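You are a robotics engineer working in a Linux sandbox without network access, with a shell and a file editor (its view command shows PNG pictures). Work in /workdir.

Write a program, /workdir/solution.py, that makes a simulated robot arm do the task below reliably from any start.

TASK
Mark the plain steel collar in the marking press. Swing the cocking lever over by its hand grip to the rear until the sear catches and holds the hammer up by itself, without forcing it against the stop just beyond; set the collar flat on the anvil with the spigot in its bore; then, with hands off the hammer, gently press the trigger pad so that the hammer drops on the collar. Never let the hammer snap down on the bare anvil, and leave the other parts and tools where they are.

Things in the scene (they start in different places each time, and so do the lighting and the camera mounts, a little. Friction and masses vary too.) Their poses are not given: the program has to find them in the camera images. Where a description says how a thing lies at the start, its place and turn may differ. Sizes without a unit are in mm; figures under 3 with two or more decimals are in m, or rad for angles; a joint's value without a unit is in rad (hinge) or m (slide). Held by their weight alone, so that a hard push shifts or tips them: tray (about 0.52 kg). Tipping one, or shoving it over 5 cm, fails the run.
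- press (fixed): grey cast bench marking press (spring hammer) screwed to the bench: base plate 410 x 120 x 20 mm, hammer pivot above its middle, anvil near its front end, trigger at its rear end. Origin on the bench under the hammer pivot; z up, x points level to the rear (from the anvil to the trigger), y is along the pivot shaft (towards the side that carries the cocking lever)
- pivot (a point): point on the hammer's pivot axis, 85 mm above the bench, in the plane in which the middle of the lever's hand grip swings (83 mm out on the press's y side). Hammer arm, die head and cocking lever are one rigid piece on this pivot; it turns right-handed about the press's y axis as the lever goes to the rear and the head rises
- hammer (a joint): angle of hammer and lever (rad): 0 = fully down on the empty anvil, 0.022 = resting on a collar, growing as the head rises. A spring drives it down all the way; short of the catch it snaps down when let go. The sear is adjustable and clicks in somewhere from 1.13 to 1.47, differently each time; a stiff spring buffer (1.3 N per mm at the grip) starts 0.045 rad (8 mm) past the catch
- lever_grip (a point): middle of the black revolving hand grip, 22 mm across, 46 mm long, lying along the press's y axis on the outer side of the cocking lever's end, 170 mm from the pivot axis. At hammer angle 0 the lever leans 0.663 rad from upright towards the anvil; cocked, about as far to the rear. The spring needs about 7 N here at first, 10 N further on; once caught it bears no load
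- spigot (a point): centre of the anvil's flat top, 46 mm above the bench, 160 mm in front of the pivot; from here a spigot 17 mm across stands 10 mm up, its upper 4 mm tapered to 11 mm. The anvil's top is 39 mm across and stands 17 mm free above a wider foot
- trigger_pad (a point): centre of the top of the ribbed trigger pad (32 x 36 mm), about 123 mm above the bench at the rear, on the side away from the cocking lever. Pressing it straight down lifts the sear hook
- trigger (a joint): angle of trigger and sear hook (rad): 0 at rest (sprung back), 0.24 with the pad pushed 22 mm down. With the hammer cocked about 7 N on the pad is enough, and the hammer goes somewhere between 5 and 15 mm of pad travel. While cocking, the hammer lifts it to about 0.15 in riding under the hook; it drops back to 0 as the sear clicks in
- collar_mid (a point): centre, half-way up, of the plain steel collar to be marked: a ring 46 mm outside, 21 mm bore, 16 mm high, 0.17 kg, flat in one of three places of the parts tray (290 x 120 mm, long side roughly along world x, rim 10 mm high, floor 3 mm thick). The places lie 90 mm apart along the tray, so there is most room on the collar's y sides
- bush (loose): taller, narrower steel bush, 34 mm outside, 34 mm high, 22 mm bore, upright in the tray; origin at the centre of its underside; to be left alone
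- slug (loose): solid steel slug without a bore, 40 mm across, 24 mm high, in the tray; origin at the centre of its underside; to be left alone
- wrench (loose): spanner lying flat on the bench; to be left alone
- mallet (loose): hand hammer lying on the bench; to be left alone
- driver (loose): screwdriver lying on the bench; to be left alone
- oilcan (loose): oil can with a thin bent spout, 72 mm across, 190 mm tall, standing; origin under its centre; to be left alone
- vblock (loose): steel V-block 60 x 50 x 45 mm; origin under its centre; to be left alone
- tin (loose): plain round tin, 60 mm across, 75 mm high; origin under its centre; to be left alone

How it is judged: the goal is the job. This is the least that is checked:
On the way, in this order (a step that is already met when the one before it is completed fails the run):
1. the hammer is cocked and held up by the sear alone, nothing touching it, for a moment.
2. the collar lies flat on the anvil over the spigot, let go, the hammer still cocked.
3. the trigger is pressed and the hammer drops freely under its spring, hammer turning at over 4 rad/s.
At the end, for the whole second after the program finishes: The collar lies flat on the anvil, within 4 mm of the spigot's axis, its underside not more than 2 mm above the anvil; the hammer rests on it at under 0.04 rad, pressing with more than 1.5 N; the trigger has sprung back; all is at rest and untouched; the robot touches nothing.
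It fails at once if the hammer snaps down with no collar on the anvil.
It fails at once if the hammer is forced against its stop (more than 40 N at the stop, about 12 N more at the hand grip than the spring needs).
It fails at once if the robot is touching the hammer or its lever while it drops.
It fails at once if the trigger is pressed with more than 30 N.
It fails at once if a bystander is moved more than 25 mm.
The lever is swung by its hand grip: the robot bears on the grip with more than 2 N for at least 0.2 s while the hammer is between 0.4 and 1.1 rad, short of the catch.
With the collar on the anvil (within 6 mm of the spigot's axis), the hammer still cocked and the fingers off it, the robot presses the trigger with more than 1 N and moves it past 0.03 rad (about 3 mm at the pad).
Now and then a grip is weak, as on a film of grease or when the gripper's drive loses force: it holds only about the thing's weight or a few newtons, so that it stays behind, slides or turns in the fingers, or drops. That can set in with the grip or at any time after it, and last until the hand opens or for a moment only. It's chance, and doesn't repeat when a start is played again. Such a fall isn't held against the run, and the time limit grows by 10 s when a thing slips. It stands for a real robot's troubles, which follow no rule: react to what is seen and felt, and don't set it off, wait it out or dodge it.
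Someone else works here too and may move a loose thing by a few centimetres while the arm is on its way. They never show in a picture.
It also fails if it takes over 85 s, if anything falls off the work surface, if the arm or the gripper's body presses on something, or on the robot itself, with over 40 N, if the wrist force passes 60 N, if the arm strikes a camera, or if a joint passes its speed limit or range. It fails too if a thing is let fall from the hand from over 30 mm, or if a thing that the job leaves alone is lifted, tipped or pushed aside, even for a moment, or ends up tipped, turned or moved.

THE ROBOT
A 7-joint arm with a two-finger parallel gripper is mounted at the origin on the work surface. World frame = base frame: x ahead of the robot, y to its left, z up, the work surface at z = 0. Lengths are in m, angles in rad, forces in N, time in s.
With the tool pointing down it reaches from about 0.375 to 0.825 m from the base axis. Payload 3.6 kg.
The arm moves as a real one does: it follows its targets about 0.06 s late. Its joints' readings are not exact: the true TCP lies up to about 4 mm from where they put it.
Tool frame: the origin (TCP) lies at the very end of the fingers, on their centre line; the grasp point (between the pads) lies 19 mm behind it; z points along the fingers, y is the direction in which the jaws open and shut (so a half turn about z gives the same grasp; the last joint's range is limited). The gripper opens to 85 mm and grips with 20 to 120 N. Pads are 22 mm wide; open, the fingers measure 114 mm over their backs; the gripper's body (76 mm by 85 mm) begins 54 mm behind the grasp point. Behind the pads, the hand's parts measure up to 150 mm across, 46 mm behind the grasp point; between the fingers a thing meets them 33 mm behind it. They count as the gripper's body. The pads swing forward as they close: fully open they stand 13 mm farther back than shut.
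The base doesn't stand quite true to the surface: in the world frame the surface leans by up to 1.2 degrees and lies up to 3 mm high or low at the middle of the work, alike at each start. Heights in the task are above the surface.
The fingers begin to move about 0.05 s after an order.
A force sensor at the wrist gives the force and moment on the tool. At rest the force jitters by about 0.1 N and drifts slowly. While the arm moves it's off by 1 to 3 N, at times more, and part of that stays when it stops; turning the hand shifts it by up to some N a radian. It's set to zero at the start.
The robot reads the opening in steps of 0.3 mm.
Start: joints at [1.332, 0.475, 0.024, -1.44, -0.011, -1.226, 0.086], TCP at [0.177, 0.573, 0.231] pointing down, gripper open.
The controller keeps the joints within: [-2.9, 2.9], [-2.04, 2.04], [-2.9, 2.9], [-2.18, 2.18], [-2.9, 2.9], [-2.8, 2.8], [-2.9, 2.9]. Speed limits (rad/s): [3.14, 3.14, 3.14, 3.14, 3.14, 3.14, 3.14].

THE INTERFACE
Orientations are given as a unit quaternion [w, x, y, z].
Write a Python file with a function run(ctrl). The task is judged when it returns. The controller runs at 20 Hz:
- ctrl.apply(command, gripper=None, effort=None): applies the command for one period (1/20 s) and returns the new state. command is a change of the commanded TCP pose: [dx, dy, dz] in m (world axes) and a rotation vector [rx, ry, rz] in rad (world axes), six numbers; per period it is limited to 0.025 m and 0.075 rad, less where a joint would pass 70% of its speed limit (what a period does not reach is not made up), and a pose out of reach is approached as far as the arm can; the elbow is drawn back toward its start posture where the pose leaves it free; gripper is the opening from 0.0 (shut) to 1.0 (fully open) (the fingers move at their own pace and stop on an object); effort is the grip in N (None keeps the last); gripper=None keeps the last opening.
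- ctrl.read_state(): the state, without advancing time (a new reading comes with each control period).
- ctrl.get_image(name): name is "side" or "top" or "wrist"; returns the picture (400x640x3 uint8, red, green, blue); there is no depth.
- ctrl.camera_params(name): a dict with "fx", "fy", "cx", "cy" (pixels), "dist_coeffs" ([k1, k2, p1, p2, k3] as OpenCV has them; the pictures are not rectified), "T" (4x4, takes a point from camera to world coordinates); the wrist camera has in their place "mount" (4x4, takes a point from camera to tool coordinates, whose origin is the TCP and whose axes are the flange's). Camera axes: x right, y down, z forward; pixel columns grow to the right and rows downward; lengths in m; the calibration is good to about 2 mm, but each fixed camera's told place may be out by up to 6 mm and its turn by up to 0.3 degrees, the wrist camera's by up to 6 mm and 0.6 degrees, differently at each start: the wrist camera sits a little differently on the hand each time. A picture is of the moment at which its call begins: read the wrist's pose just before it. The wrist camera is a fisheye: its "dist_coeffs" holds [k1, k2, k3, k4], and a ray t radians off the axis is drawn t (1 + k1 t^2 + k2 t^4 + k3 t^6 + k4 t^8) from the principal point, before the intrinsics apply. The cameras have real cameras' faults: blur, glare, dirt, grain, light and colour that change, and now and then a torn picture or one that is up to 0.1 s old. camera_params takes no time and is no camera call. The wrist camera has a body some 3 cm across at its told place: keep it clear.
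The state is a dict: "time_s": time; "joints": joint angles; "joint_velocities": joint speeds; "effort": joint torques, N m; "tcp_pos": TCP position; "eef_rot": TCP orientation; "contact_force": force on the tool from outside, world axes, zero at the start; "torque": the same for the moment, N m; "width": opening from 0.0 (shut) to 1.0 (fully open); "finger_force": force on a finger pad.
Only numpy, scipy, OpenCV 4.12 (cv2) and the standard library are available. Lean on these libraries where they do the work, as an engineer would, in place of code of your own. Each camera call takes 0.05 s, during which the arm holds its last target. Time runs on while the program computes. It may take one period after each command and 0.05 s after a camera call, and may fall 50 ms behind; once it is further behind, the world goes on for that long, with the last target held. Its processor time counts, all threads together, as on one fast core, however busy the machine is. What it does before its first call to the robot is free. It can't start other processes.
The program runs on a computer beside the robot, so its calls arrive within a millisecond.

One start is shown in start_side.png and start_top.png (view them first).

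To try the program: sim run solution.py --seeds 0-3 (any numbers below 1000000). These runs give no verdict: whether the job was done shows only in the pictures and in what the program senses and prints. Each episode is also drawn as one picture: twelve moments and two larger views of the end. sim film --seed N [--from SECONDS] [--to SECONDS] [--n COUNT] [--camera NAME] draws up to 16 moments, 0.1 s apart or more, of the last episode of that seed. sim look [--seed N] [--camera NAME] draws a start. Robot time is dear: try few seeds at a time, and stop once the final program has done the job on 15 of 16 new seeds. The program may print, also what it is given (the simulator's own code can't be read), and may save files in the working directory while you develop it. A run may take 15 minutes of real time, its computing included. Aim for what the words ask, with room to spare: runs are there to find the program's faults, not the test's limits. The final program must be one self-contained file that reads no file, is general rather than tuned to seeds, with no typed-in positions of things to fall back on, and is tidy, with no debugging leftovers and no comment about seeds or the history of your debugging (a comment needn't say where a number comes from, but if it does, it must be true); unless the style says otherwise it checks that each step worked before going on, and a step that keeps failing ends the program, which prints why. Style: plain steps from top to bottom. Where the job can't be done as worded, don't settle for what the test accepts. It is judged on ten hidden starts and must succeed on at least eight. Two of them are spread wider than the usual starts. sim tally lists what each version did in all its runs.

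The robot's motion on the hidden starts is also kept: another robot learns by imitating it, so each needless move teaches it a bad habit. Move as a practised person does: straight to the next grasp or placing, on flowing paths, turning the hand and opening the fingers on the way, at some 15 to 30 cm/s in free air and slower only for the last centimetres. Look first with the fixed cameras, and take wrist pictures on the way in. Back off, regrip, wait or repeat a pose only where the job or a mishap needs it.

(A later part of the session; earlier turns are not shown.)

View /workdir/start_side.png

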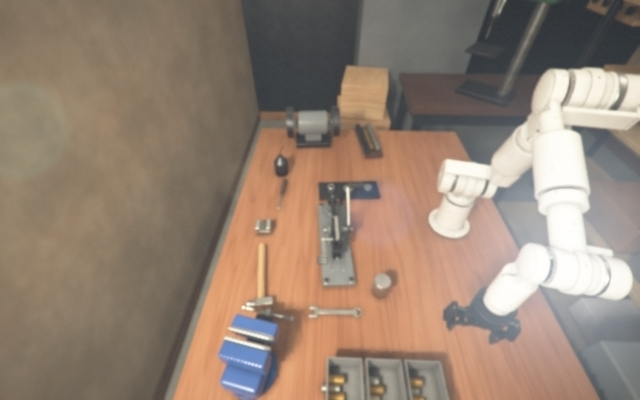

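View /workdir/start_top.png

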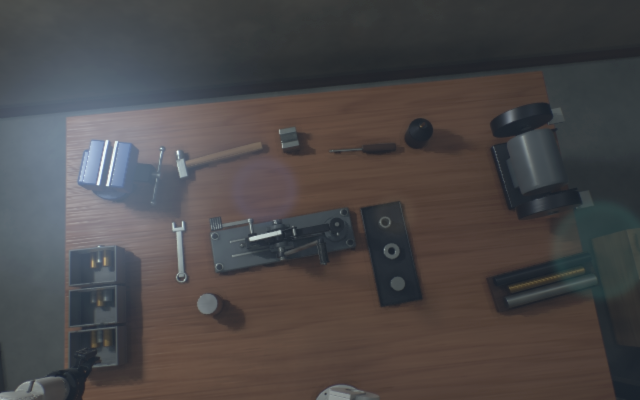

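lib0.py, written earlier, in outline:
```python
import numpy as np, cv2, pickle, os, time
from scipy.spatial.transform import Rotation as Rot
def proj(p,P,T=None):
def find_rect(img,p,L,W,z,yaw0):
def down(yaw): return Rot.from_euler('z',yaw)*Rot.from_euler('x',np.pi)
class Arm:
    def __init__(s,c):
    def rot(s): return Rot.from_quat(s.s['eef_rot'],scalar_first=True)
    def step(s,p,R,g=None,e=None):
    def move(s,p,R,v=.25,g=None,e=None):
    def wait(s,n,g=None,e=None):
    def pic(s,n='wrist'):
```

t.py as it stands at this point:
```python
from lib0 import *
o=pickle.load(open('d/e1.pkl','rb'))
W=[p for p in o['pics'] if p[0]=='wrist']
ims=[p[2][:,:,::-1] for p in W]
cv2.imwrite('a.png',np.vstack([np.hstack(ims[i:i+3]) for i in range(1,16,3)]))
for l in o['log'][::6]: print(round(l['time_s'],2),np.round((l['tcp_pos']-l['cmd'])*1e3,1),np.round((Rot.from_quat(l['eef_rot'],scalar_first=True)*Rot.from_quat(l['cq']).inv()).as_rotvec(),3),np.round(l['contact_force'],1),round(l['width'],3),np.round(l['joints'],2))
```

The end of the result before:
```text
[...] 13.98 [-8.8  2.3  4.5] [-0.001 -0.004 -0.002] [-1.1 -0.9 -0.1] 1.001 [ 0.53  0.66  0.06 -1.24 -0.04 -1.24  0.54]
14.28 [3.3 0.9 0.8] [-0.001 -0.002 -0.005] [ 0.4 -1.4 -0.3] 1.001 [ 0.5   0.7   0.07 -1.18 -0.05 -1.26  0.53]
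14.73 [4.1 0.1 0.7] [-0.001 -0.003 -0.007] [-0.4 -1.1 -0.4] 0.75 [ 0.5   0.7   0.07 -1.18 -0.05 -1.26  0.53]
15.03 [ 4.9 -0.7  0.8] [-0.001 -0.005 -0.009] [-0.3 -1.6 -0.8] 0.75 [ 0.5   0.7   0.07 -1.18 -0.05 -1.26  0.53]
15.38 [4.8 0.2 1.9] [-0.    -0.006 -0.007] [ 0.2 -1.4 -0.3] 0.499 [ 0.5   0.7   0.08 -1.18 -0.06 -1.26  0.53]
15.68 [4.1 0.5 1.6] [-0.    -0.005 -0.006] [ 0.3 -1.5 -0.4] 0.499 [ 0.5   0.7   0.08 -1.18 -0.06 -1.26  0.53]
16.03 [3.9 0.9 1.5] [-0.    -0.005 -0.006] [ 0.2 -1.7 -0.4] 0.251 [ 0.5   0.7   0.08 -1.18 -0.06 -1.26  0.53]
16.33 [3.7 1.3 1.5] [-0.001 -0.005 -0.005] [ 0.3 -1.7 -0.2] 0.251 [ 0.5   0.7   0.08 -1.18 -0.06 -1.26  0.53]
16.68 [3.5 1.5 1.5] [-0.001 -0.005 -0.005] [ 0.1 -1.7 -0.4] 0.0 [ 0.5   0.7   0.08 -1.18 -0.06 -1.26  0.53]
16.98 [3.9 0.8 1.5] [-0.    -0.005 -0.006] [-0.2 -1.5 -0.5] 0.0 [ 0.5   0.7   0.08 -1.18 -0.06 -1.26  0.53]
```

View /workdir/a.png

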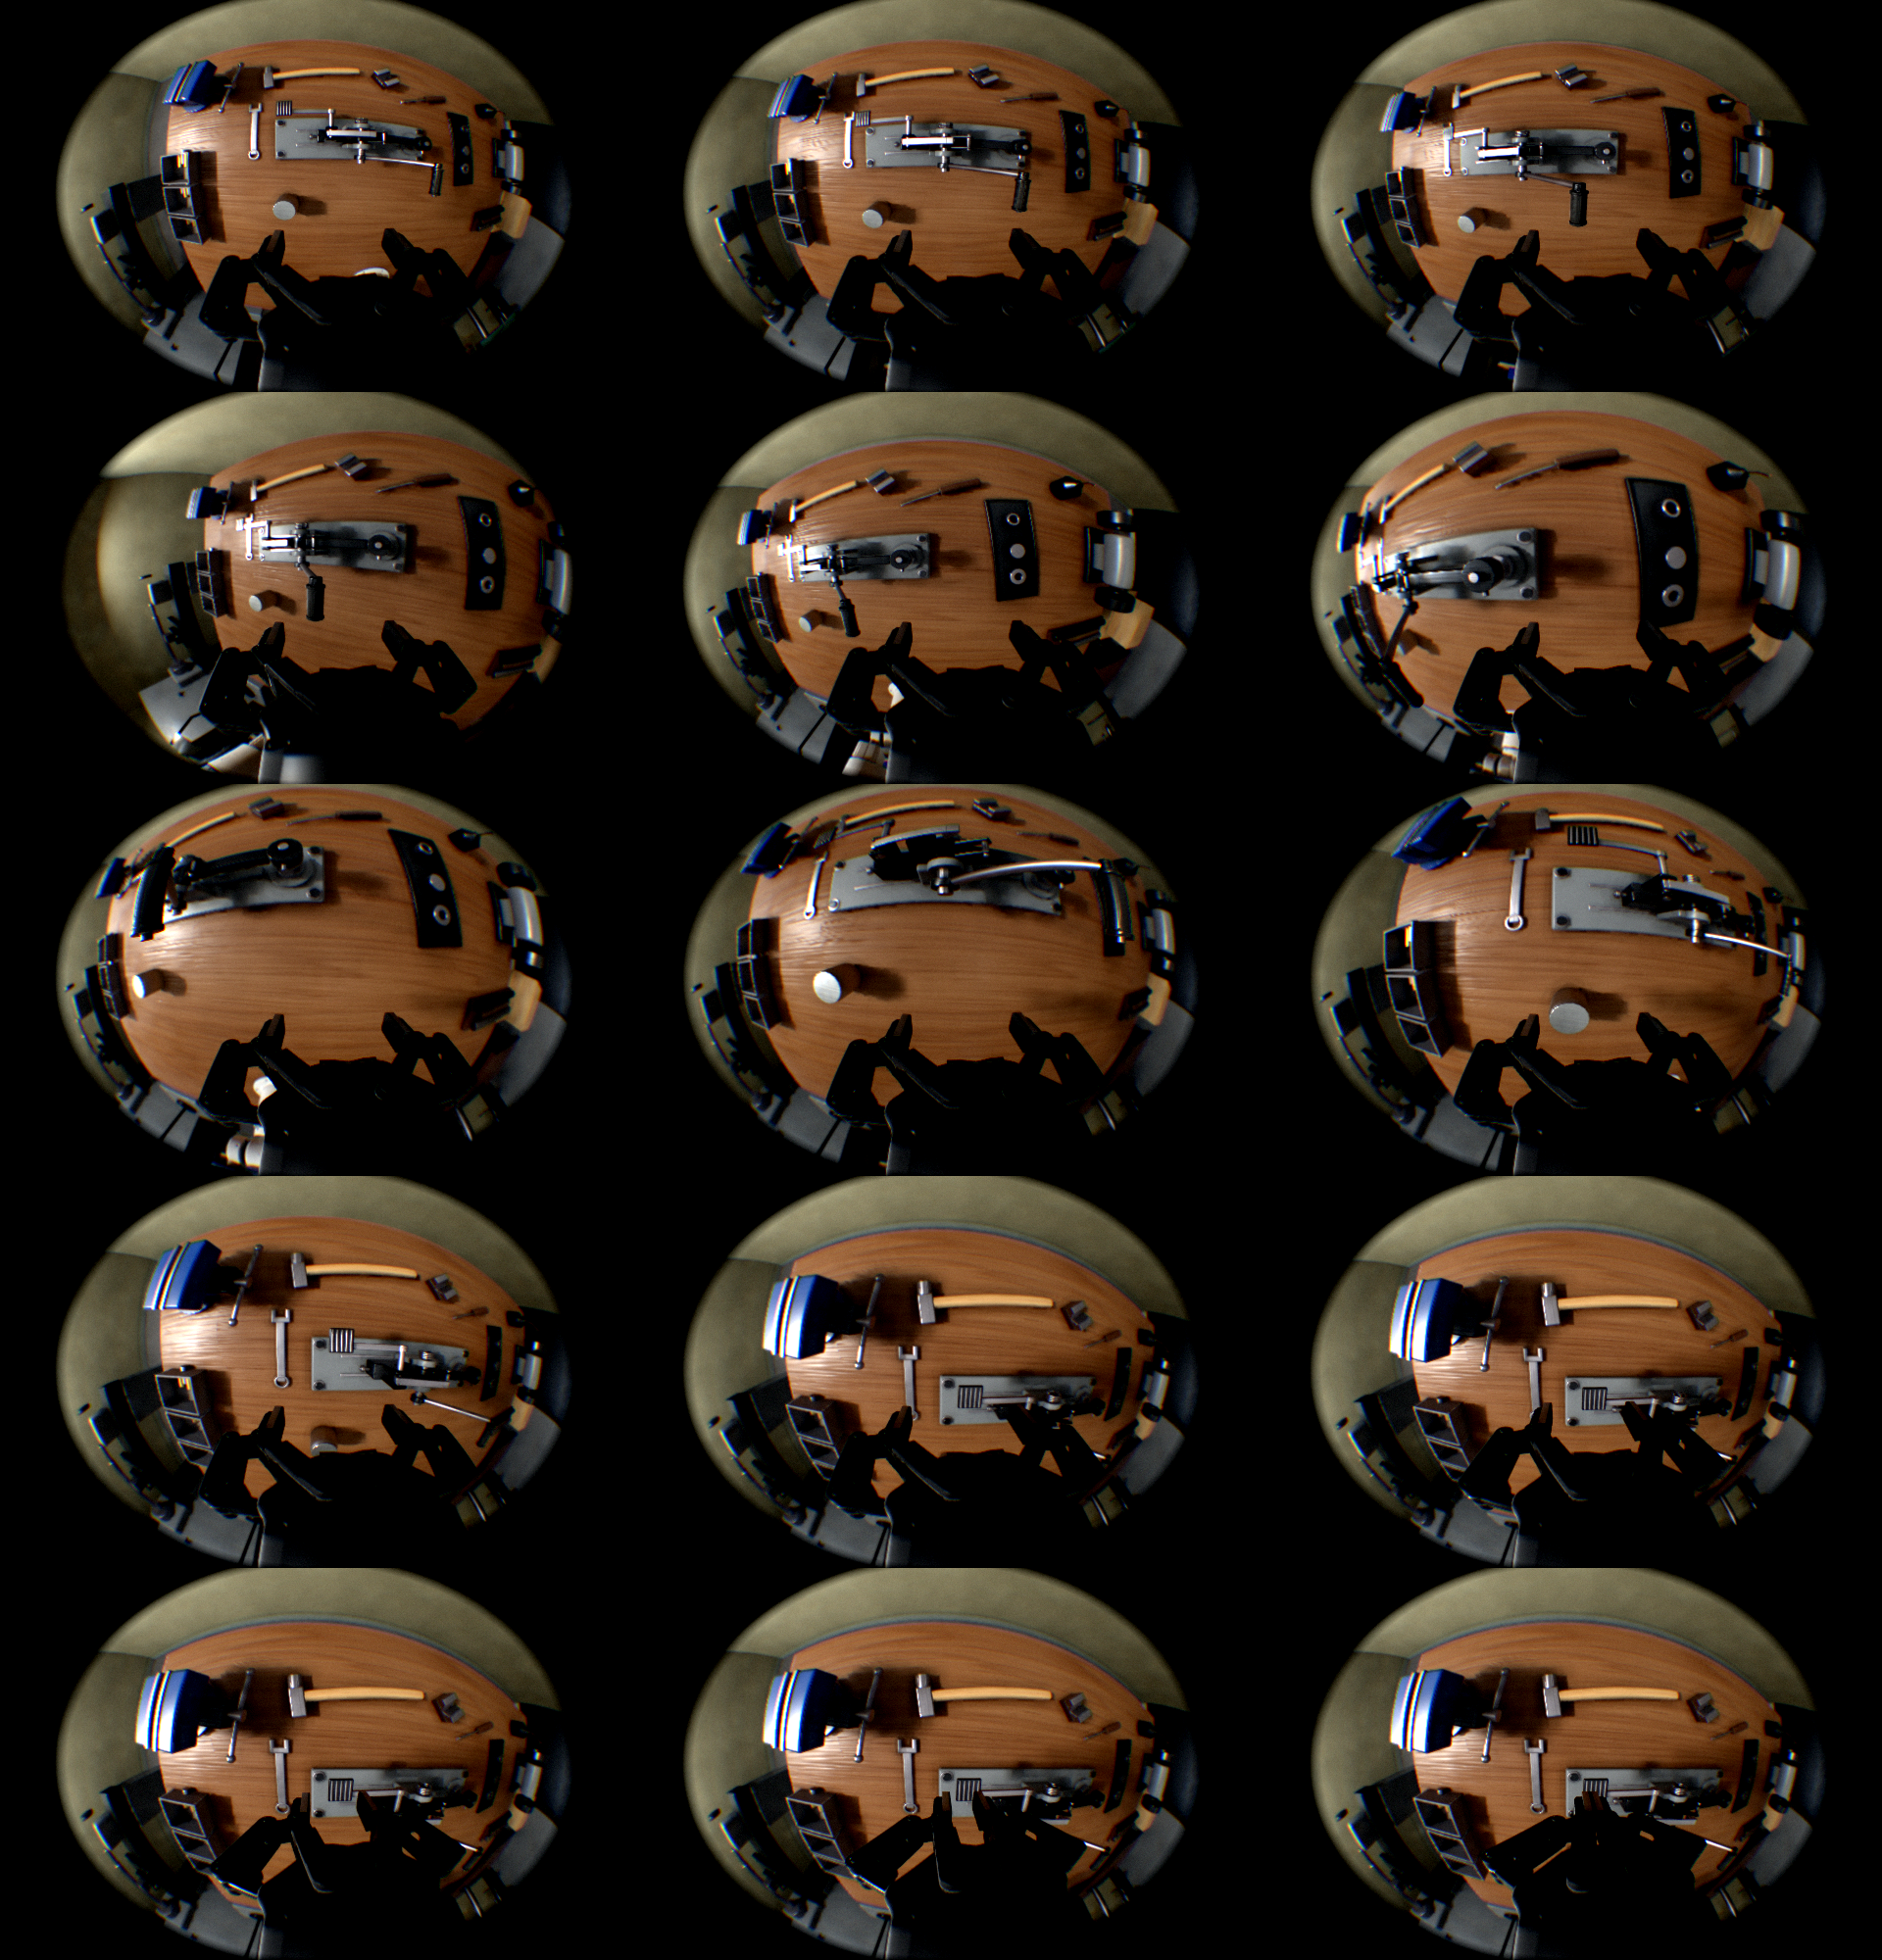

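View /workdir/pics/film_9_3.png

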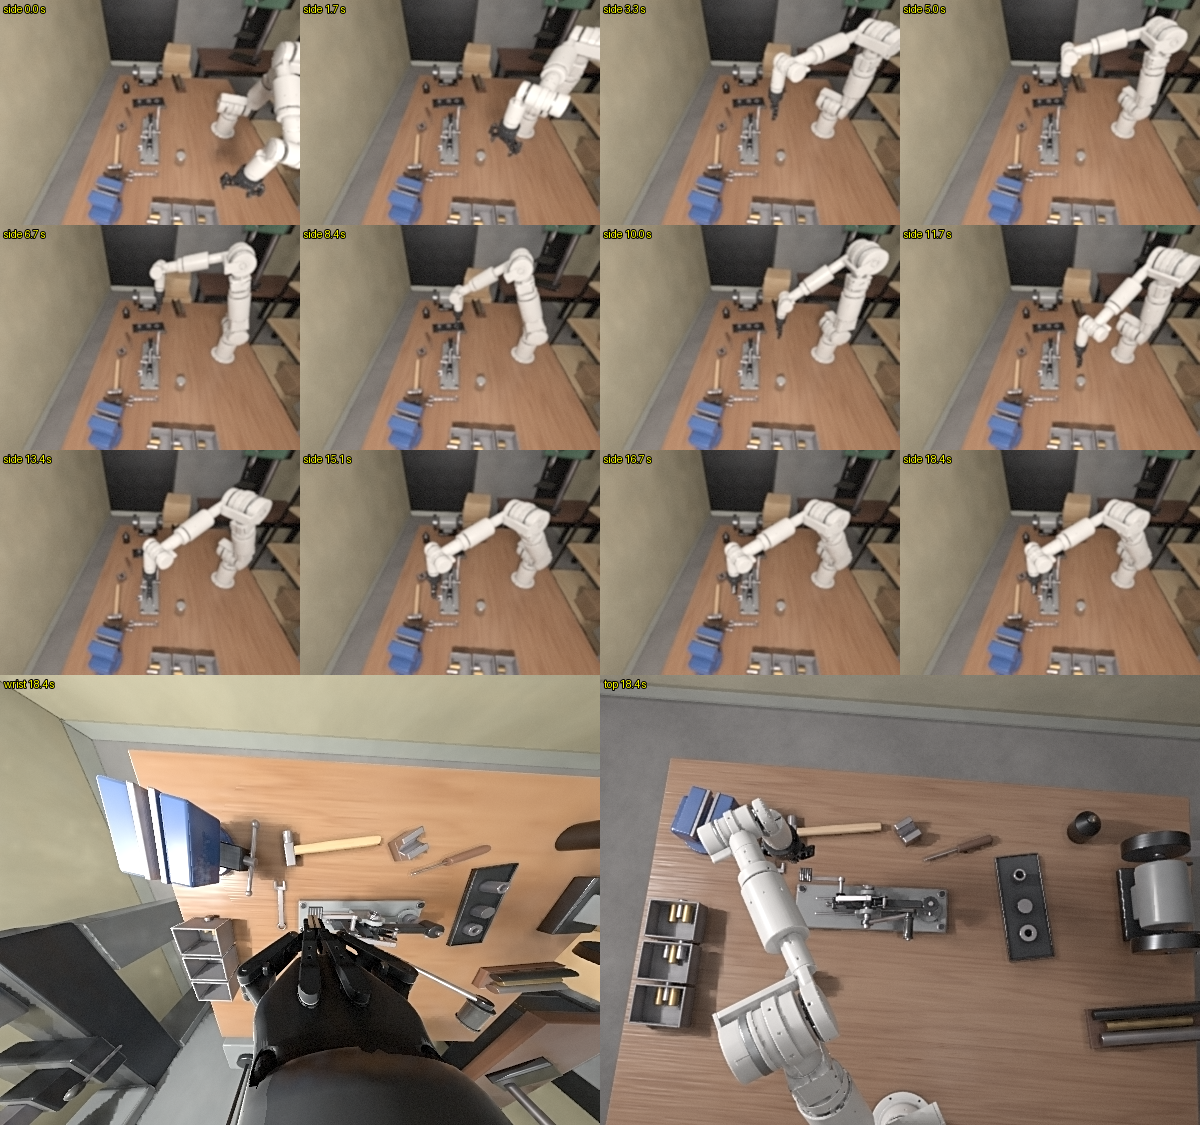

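```bash
cd /workdir; cat > t.py <<'E'
from lib0 import *
import glob
out=[]
for f in sorted(glob.glob('d/s*.pkl')):
    o=pickle.load(open(f,'rb')); p,im=o['wrist']
    c=im[1][222:292,250:440,::-1]; c=(255*(c/c.max())**.6).astype('u1')
    c=cv2.resize(c,None,fx=5,fy=5,interpolation=cv2.INTER_CUBIC)
    for s in (1,-1):
        P=np.array([[11,49,-50],[11,49,-13],[11,42.5,-13],[-11,42.5,-13],[-11,42.5,-50],[11,42.5,-50],[11,42.5,-13]])*[1,s,1]/1e3
        uv=(proj(p,P,p['mount'])-[250,222]+.5)*5-.5
        cv2.polylines(c,[uv.round().astype('i4')],False,(0,255,0),1)
    out.append(c)
cv2.imwrite('a.png',np.vstack([np.hstack(out[i:i+2]) for i in range(0,8,2)]))
o=pickle.load(open('d/e1.pkl','rb'))
for l in o['log'][44:100]: print(round(l['time_s'],2),np.round(l['cmd']*1e3,1),np.round((l['tcp_pos']-l['cmd'])*1e3-[3.7,.5,1.4],1))
E
python3 t.py
```

View /workdir/a.png

```text
2.48 [399.5 265.8 320. ] [-5.1  8.6  0.3]
2.53 [404.3 256.9 320. ] [-4.9  7.6  0.3]
2.58 [408.7 248.7 320. ] [-4.5  6.3  0.3]
2.63 [412.7 241.2 320. ] [-3.6  4.8  0.3]
2.68 [416.2 234.7 320. ] [-2.3  2.8  0.5]
2.73 [419.2 229.1 320. ] [-1.4  1.   0.7]
2.78 [421.6 224.7 320. ] [-1.4  1.1  0.6]
2.83 [423.4 221.3 320. ] [-1.1  0.9  0.7]
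2.88 [424.5 219.3 320. ] [-0.6 -0.   0.6]
2.93 [424.9 218.6 320. ] [ 0.2 -1.4  0.7]
2.98 [424.9 218.6 320. ] [ 0.6 -1.4  0.4]
3.03 [424.9 218.6 320. ] [ 0.4 -0.6 -0.1]
3.08 [424.9 218.6 320. ] [ 0.2 -0.1 -0.4]
3.13 [424.9 218.6 320. ] [ 0.   0.4 -0.4]
3.18 [424.9 218.6 320. ] [-0.1  0.8 -0.4]
3.28 [425.4 216.6 319.6] [-0.9  3.4  0.1]
3.33 [426.8 211.3 318.5] [-2.7  8.7  0.8]
3.38 [428.9 203.1 316.9] [-3.2 12.5  1.4]
3.43 [431.5 193.  314.8] [-2.9 14.8  1.8]
3.48 [434.4 181.4 312.5] [-3.  16.3  2.2]
3.53 [437.5 169.2 310. ] [-2.9 16.5  2.4]
3.58 [440.7 156.9 307.5] [-2.7 16.   2.5]
3.63 [443.6 145.4 305.2] [-2.4 14.7  2.5]
3.68 [446.2 135.2 303.1] [-2.1 12.5  2.2]
3.73 [448.3 127.1 301.5] [-1.3  8.7  2.1]
3.78 [449.6 121.7 300.4] [-0.   2.6  1.9]
3.83 [450.1 119.8 300. ] [ 0.2 -2.2  1.6]
3.88 [450.1 119.8 300. ] [ 0.7 -3.6  0.8]
3.93 [450.1 119.8 300. ] [ 0.6 -2.   0.3]
3.98 [450.1 119.8 300. ] [ 0.3  0.8 -0.2]
4.03 [450.1 119.8 300. ] [-0.4  3.2 -0.3]
4.08 [450.1 119.8 300. ] [-0.8  4.7 -0.4]
4.18 [450.6 117.8 299.8] [-0.9  4.6 -0. ]
4.23 [451.8 112.4 299.3] [-1.6  8.1  0.4]
4.28 [453.6 104.3 298.4] [-2.1 10.8  0.7]
4.33 [455.9  94.1 297.4] [-2.5 13.1  1.1]
4.38 [458.5  82.5 296.2] [-2.7 14.4  1.9]
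4.43 [461.2  70.3 295. ] [-2.8 14.4  3. ]
4.48 [464.   58.  293.8] [-2.8 14.   3.5]
4.53 [466.6  46.5 292.6] [-2.9 13.1  3.3]
4.58 [468.9  36.3 291.6] [-3.2 10.9  2.7]
4.63 [470.7  28.1 290.7] [-3.3  6.9  1.8]
4.68 [471.9  22.7 290.2] [-3.2  0.7  1.1]
4.73 [472.3  20.8 290. ] [-3.  -3.9  0.9]
4.78 [472.3  20.8 290. ] [-2.2 -5.5  0.6]
4.83 [472.3  20.8 290. ] [-1.6 -3.9  0.5]
4.88 [472.3  20.8 290. ] [-0.7 -0.4  0.1]
4.93 [472.3  20.8 290. ] [-0.4  2.6  0.1]
4.98 [472.3  20.8 290. ] [-0.3  4.5 -0.1]
5.08 [472.4  20.2 289.7] [-0.1  3.2  0.1]
5.13 [472.5  18.6 288.9] [-0.2  4.4  0.4]
5.18 [472.6  16.1 287.6] [0.  5.5 0.9]
5.23 [472.8  12.9 286. ] [0.1 6.1 1.7]
5.28 [473.    9.1 284.2] [0.1 6.4 2.2]
5.33 [473.2   5.1 282.1] [-0.   6.4  2.5]
5.38 [473.4   0.8 280. ] [0.  6.3 2.6]
```

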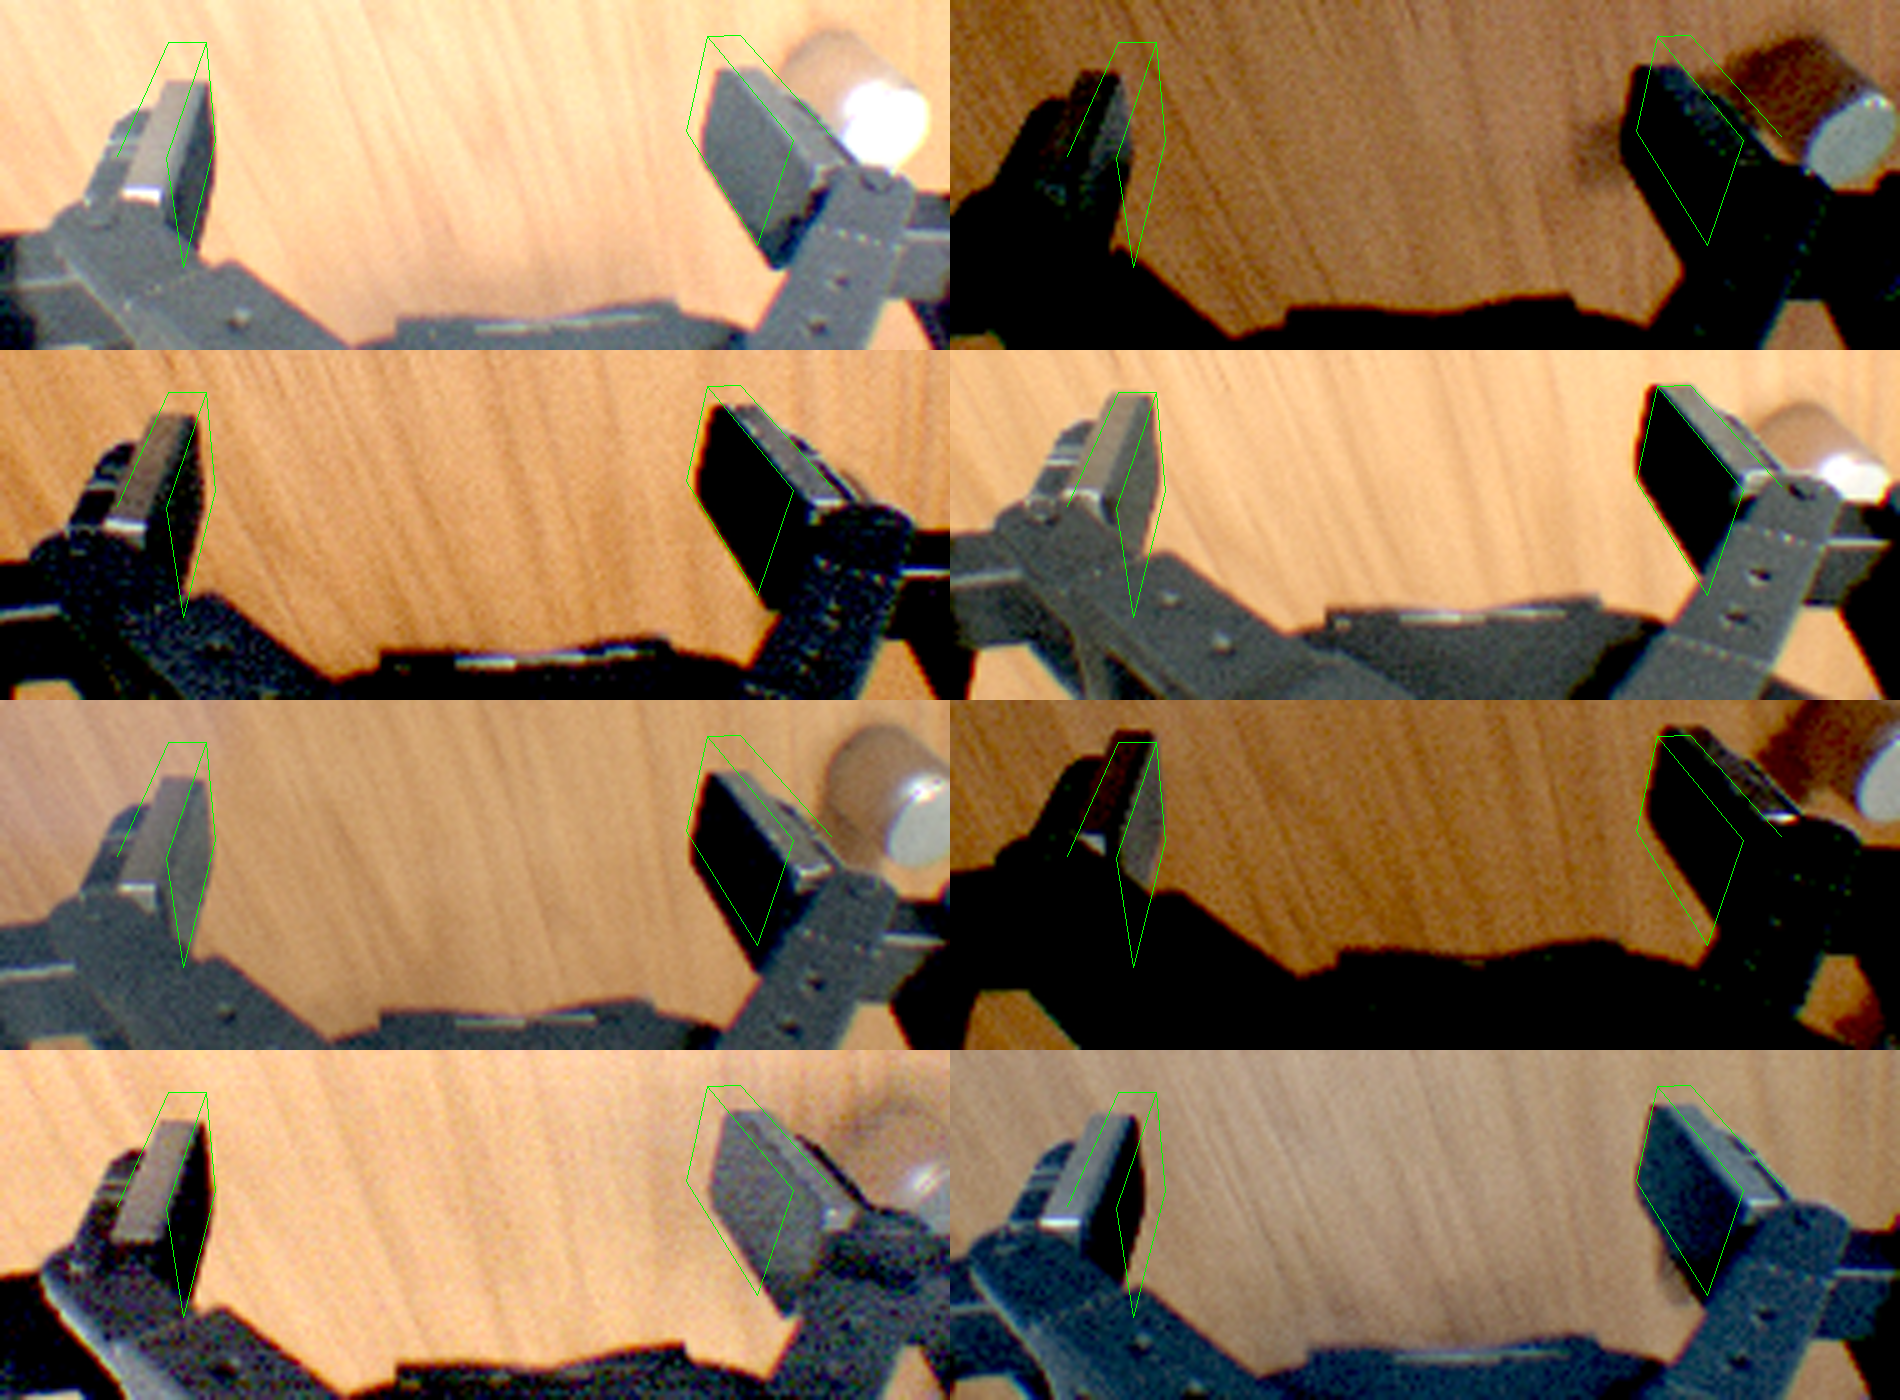

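```bash
cd /workdir; cat > lib1.py <<'E'
from lib0 import *
from scipy.optimize import least_squares
def H(p,R):
    T=np.eye(4); T[:3,:3]=R.as_matrix(); T[:3,3]=p; return T
def toolT(s): return H(s['tcp_pos'],Rot.from_quat(s['eef_rot'],scalar_first=True))
def tf(T,P): return P@T[:3,:3].T+T[:3,3]
def seg(a,b,n):
    a,b=np.array(a,float),np.array(b,float); u=(np.arange(n)+.5)[:,None]/n
    P=a+(b-a)*u; return np.stack([P,P+(b-a)/np.linalg.norm(b-a)*1e-4],1)
def samp(img,uv): 
    return cv2.remap(img,uv.reshape(len(uv),-1,2).astype('f4'),None,cv2.INTER_LINEAR,borderMode=cv2.BORDER_REPLICATE)
def normals(uv):
    t=uv[:,1]-uv[:,0]; t/=np.linalg.norm(t,axis=1,keepdims=True); return np.stack([t[:,1],-t[:,0]],1)
def edges(feat,uv,reach):
    n=normals(uv); s=np.arange(-reach-.5,reach+.51,.25)
    pr=samp(feat,uv[:,0,None]+s[None,:,None]*n[:,None]); g=pr[:,4:]-pr[:,:-4]
    g=cv2.GaussianBlur(g,(7,1),1.5)
    k=g.argmax(1); return uv[:,0]+s[2:-2][k,None]*n,n,g.max(1)*((k>0)&(k<g.shape[1]-1))
def redness(img):
    g=cv2.GaussianBlur(img.astype('f4'),(0,0),.7); return (g[...,0]-g[...,2])/(g[...,0]+g[...,2]+20)
def fit(feat,model,x,sig,reaches,x0=None):
    x0=x.copy() if x0 is None else x0
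    for r in reaches:
        q,n,g=edges(feat,model(x),r); ok=g>.3*np.percentile(g,75)
        res=lambda x:np.r_[((model(x)[:,0]-q)*n).sum(1)[ok],(x-x0)/sig]
        sol=least_squares(res,x,x_scale=sig,loss='cauchy',f_scale=max(r/4,.6),max_nfev=6); x=sol.x
    return x,q[ok],sol.fun[:ok.sum()]
def pads():
    E=[]
    for s in (1,-1):
        c=np.array([[11,49,-21],[11,49,-13],[11,42.5,-13],[-11,42.5,-13],[-11,42.5,-43]])*[1,s,1]/1e3
        for i,n in enumerate((3,6,10,10)):
            a,b=c[i],c[i+1]; a,b=a+(b-a)*.15,b+(a-b)*.15
            E.append(seg(a,b,n) if s<0 else seg(b,a,n))
    return np.concatenate(E)
def calib(img,p):
    E=pads(); f=np.sqrt(cv2.GaussianBlur(img[...,0].astype('f4'),(0,0),.7)+10)**2
    uv=proj(p,E,p['mount']); n=normals(uv)
    k=np.arange(-12,13); S=np.stack(np.meshgrid(k,k),-1).reshape(-1,1,2)
    sc=np.clip(samp(np.log(f),uv[:,0]+S+1.5*n)-samp(np.log(f),uv[:,0]+S-1.5*n),-.3,.3).sum(1); sh=S[sc.argmax(),0]
    M=lambda x:p['mount']@H(x[:3],Rot.from_rotvec(x[3:]))
    x=np.r_[-sh/[p['fx'],p['fy']]*.14,0,0,0,0]
    x,q,r=fit(f,lambda x:proj(p,E,M(x)),x,np.array([.008]*3+[.006]*3),(3,2,1.5),np.zeros(6))
    return M(x),x,r
def plate(camp):
    E=[];c=np.array([[205,60],[-205,60],[-205,-60],[205,-60]])/1e3
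    for i in range(4):
        a,b=c[i],c[(i+1)%4]; out=np.array([(b-a)[1],-(b-a)[0]])
        z=0 if (camp[:2]-a)@out>0 else .02
        E.append(seg(np.r_[b,z],np.r_[a,z],40 if i%2==0 else 20))
    return np.concatenate(E)
E
cat > t.py <<'E'
from lib1 import *
import glob
np.set_printoptions(precision=2,suppress=True,linewidth=200)
for f in sorted(glob.glob('d/s*.pkl')):
    o=pickle.load(open(f,'rb')); p,im=o['wrist']
    for i in im[:2]:
        M,x,r=calib(i,p); print(f,(M[:3,3]-p['mount'][:3,3])*1e3,np.degrees(x[3:]),len(r),r.std().round(2))
o=pickle.load(open('d/e1.pkl','rb')); p=o['cams']['wrist']
W=[q for q in o['pics'] if q[0]=='wrist']
for w in W[:10]:
    M,x,r=calib(w[2],p); print((M[:3,3]-p['mount'][:3,3])*1e3,np.degrees(x[3:]),len(r),r.std().round(2))
M,x,r=calib(W[0][2],p)
X,Y,yaw=o['extra']; out=[]
for w in W[1:13]:
    T=toolT(w[1])@M
    PT=lambda x:H(x[:3],Rot.from_euler('zxy',x[3:]))
    x=np.array([X,Y,0,yaw,0,0]); E=plate(tf(np.linalg.inv(PT(x)),T[:3,3]))
    x,q,r=fit(redness(w[2]),lambda x:proj(p,tf(PT(x),E),T),x,np.array([.03,.03,.01,.1,.02,.02]),(8,4,2,2))
    print(x[:3]*1e3,np.degrees(x[3:]),len(r),np.median(abs(r)))
    uv=proj(p,tf(PT(x),E),T)[:,0]; c=(uv.mean(0)-[125,60]).astype(int).clip(0)
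    im=cv2.resize((255*(w[2][c[1]:c[1]+120,c[0]:c[0]+250,::-1]/255)**.7).astype('u1'),None,fx=4,fy=4,interpolation=cv2.INTER_CUBIC)
    for u in uv: cv2.circle(im,((u-c+.5)*4).astype(int),1,(0,255,0),-1)
    out.append(im)
out=[out[i] for i in (1,2,3,5,6,7,8,9)]
cv2.imwrite('a.png',np.vstack([np.hstack(out[i:i+2]) for i in range(0,8,2)]))
E
python3 t.py
```

View /workdir/a.png

```text
d/s0_872.pkl [ 4.42 -0.55  6.28] [ 0.02 -0.    0.12] 45 0.24
d/s0_872.pkl [3.5 0.3 6.7] [ 0.04 -0.01  1.38] 51 0.29
d/s1_1379.pkl [2.67 5.92 4.92] [ 0.03 -0.    0.94] 51 0.28
d/s1_1379.pkl [2.56 5.95 4.89] [ 0.04 -0.03  0.91] 52 0.31
d/s2_1385.pkl [-0.01  1.85  6.64] [ 0.04 -0.04  1.04] 52 0.34
d/s2_1385.pkl [-0.12  1.69  6.57] [ 0.05 -0.03  0.91] 52 0.37
d/s3_1383.pkl [-0.75  1.72 -0.02] [ 0.02 -0.02  1.08] 50 0.34
d/s3_1383.pkl [-0.76  1.73  0.02] [ 0.03 -0.02  1.07] 50 0.32
d/s4_1387.pkl [4.41 0.44 4.19] [ 0.05 -0.01  0.15] 55 0.44
d/s4_1387.pkl [4.37 0.41 4.15] [ 0.05 -0.02  0.13] 54 0.41
d/s5_3152.pkl [-3.66 -0.29  1.52] [0.04 0.01 0.11] 56 0.4
d/s5_3152.pkl [-3.67 -0.25  1.44] [0.04 0.01 0.15] 56 0.46
d/s6_3155.pkl [4.37 0.42 2.79] [ 0.02 -0.02  0.04] 35 0.33
d/s6_3155.pkl [4.38 0.44 2.78] [ 0.02 -0.02 -0.  ] 34 0.3
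d/s7_3158.pkl [0.47 2.69 6.21] [0.05 0.01 0.12] 55 0.52
d/s7_3158.pkl [0.56 2.7  6.15] [0.05 0.02 0.12] 54 0.49
[-0.12  1.74  6.68] [ 0.05 -0.04  0.95] 52 0.36
[-0.07  1.59  6.66] [ 0.04 -0.03  0.84] 52 0.3
[-0.05  1.54  6.62] [ 0.04 -0.02  0.83] 52 0.31
[-0.08  1.58  6.62] [ 0.04 -0.03  0.84] 52 0.31
[-0.05  1.5   6.78] [ 0.04 -0.02  0.81] 52 0.3
[-0.02  1.61  6.7 ] [ 0.04 -0.03  0.91] 51 0.32
[-0.04  1.74  6.79] [ 0.03 -0.03  1.  ] 49 0.32
[-0.09  1.53  6.77] [ 0.04 -0.02  0.8 ] 51 0.29
[0.   1.59 6.72] [ 0.04 -0.03  0.89] 52 0.32
[0.   1.62 6.83] [ 0.03 -0.03  0.91] 51 0.33
[546.8  132.59  -9.6 ] [91.58 -0.1  -0.11] 105 0.25124917300569083
[549.36 132.54 -11.98] [91.82 -0.07  0.11] 107 0.21083980953965253
[551.39 133.04 -11.34] [91.69 -0.67  0.2 ] 105 0.19901414400881726
[550.54 136.44 -10.39] [91.83 -0.63  0.11] 103 0.23787397077519756
[554.03 133.72 -11.15] [91.81 -0.63  0.03] 98 0.23988821129375448
[555.45 135.63  -6.94] [91.41  0.13 -0.11] 76 0.22096027026178178
[556.37 129.62  -2.58] [91.84  1.78  0.27] 84 0.1982334952097815
[553.19 136.26  -9.73] [90.9  -3.04 -0.27] 90 0.24685920833451275
[546.6  130.    -4.32] [91.55 -0.22  0.12] 77 0.16180497582566417
[545.84 134.46 -11.12] [91.73 -0.55  0.11] 101 0.019753290763517582
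[540.37 135.53 -15.44] [92.   -1.5  -0.34] 97 0.20761747114782927
[539.84 135.87 -15.46] [92.06 -1.62 -0.54] 94 0.20863798279552692
```

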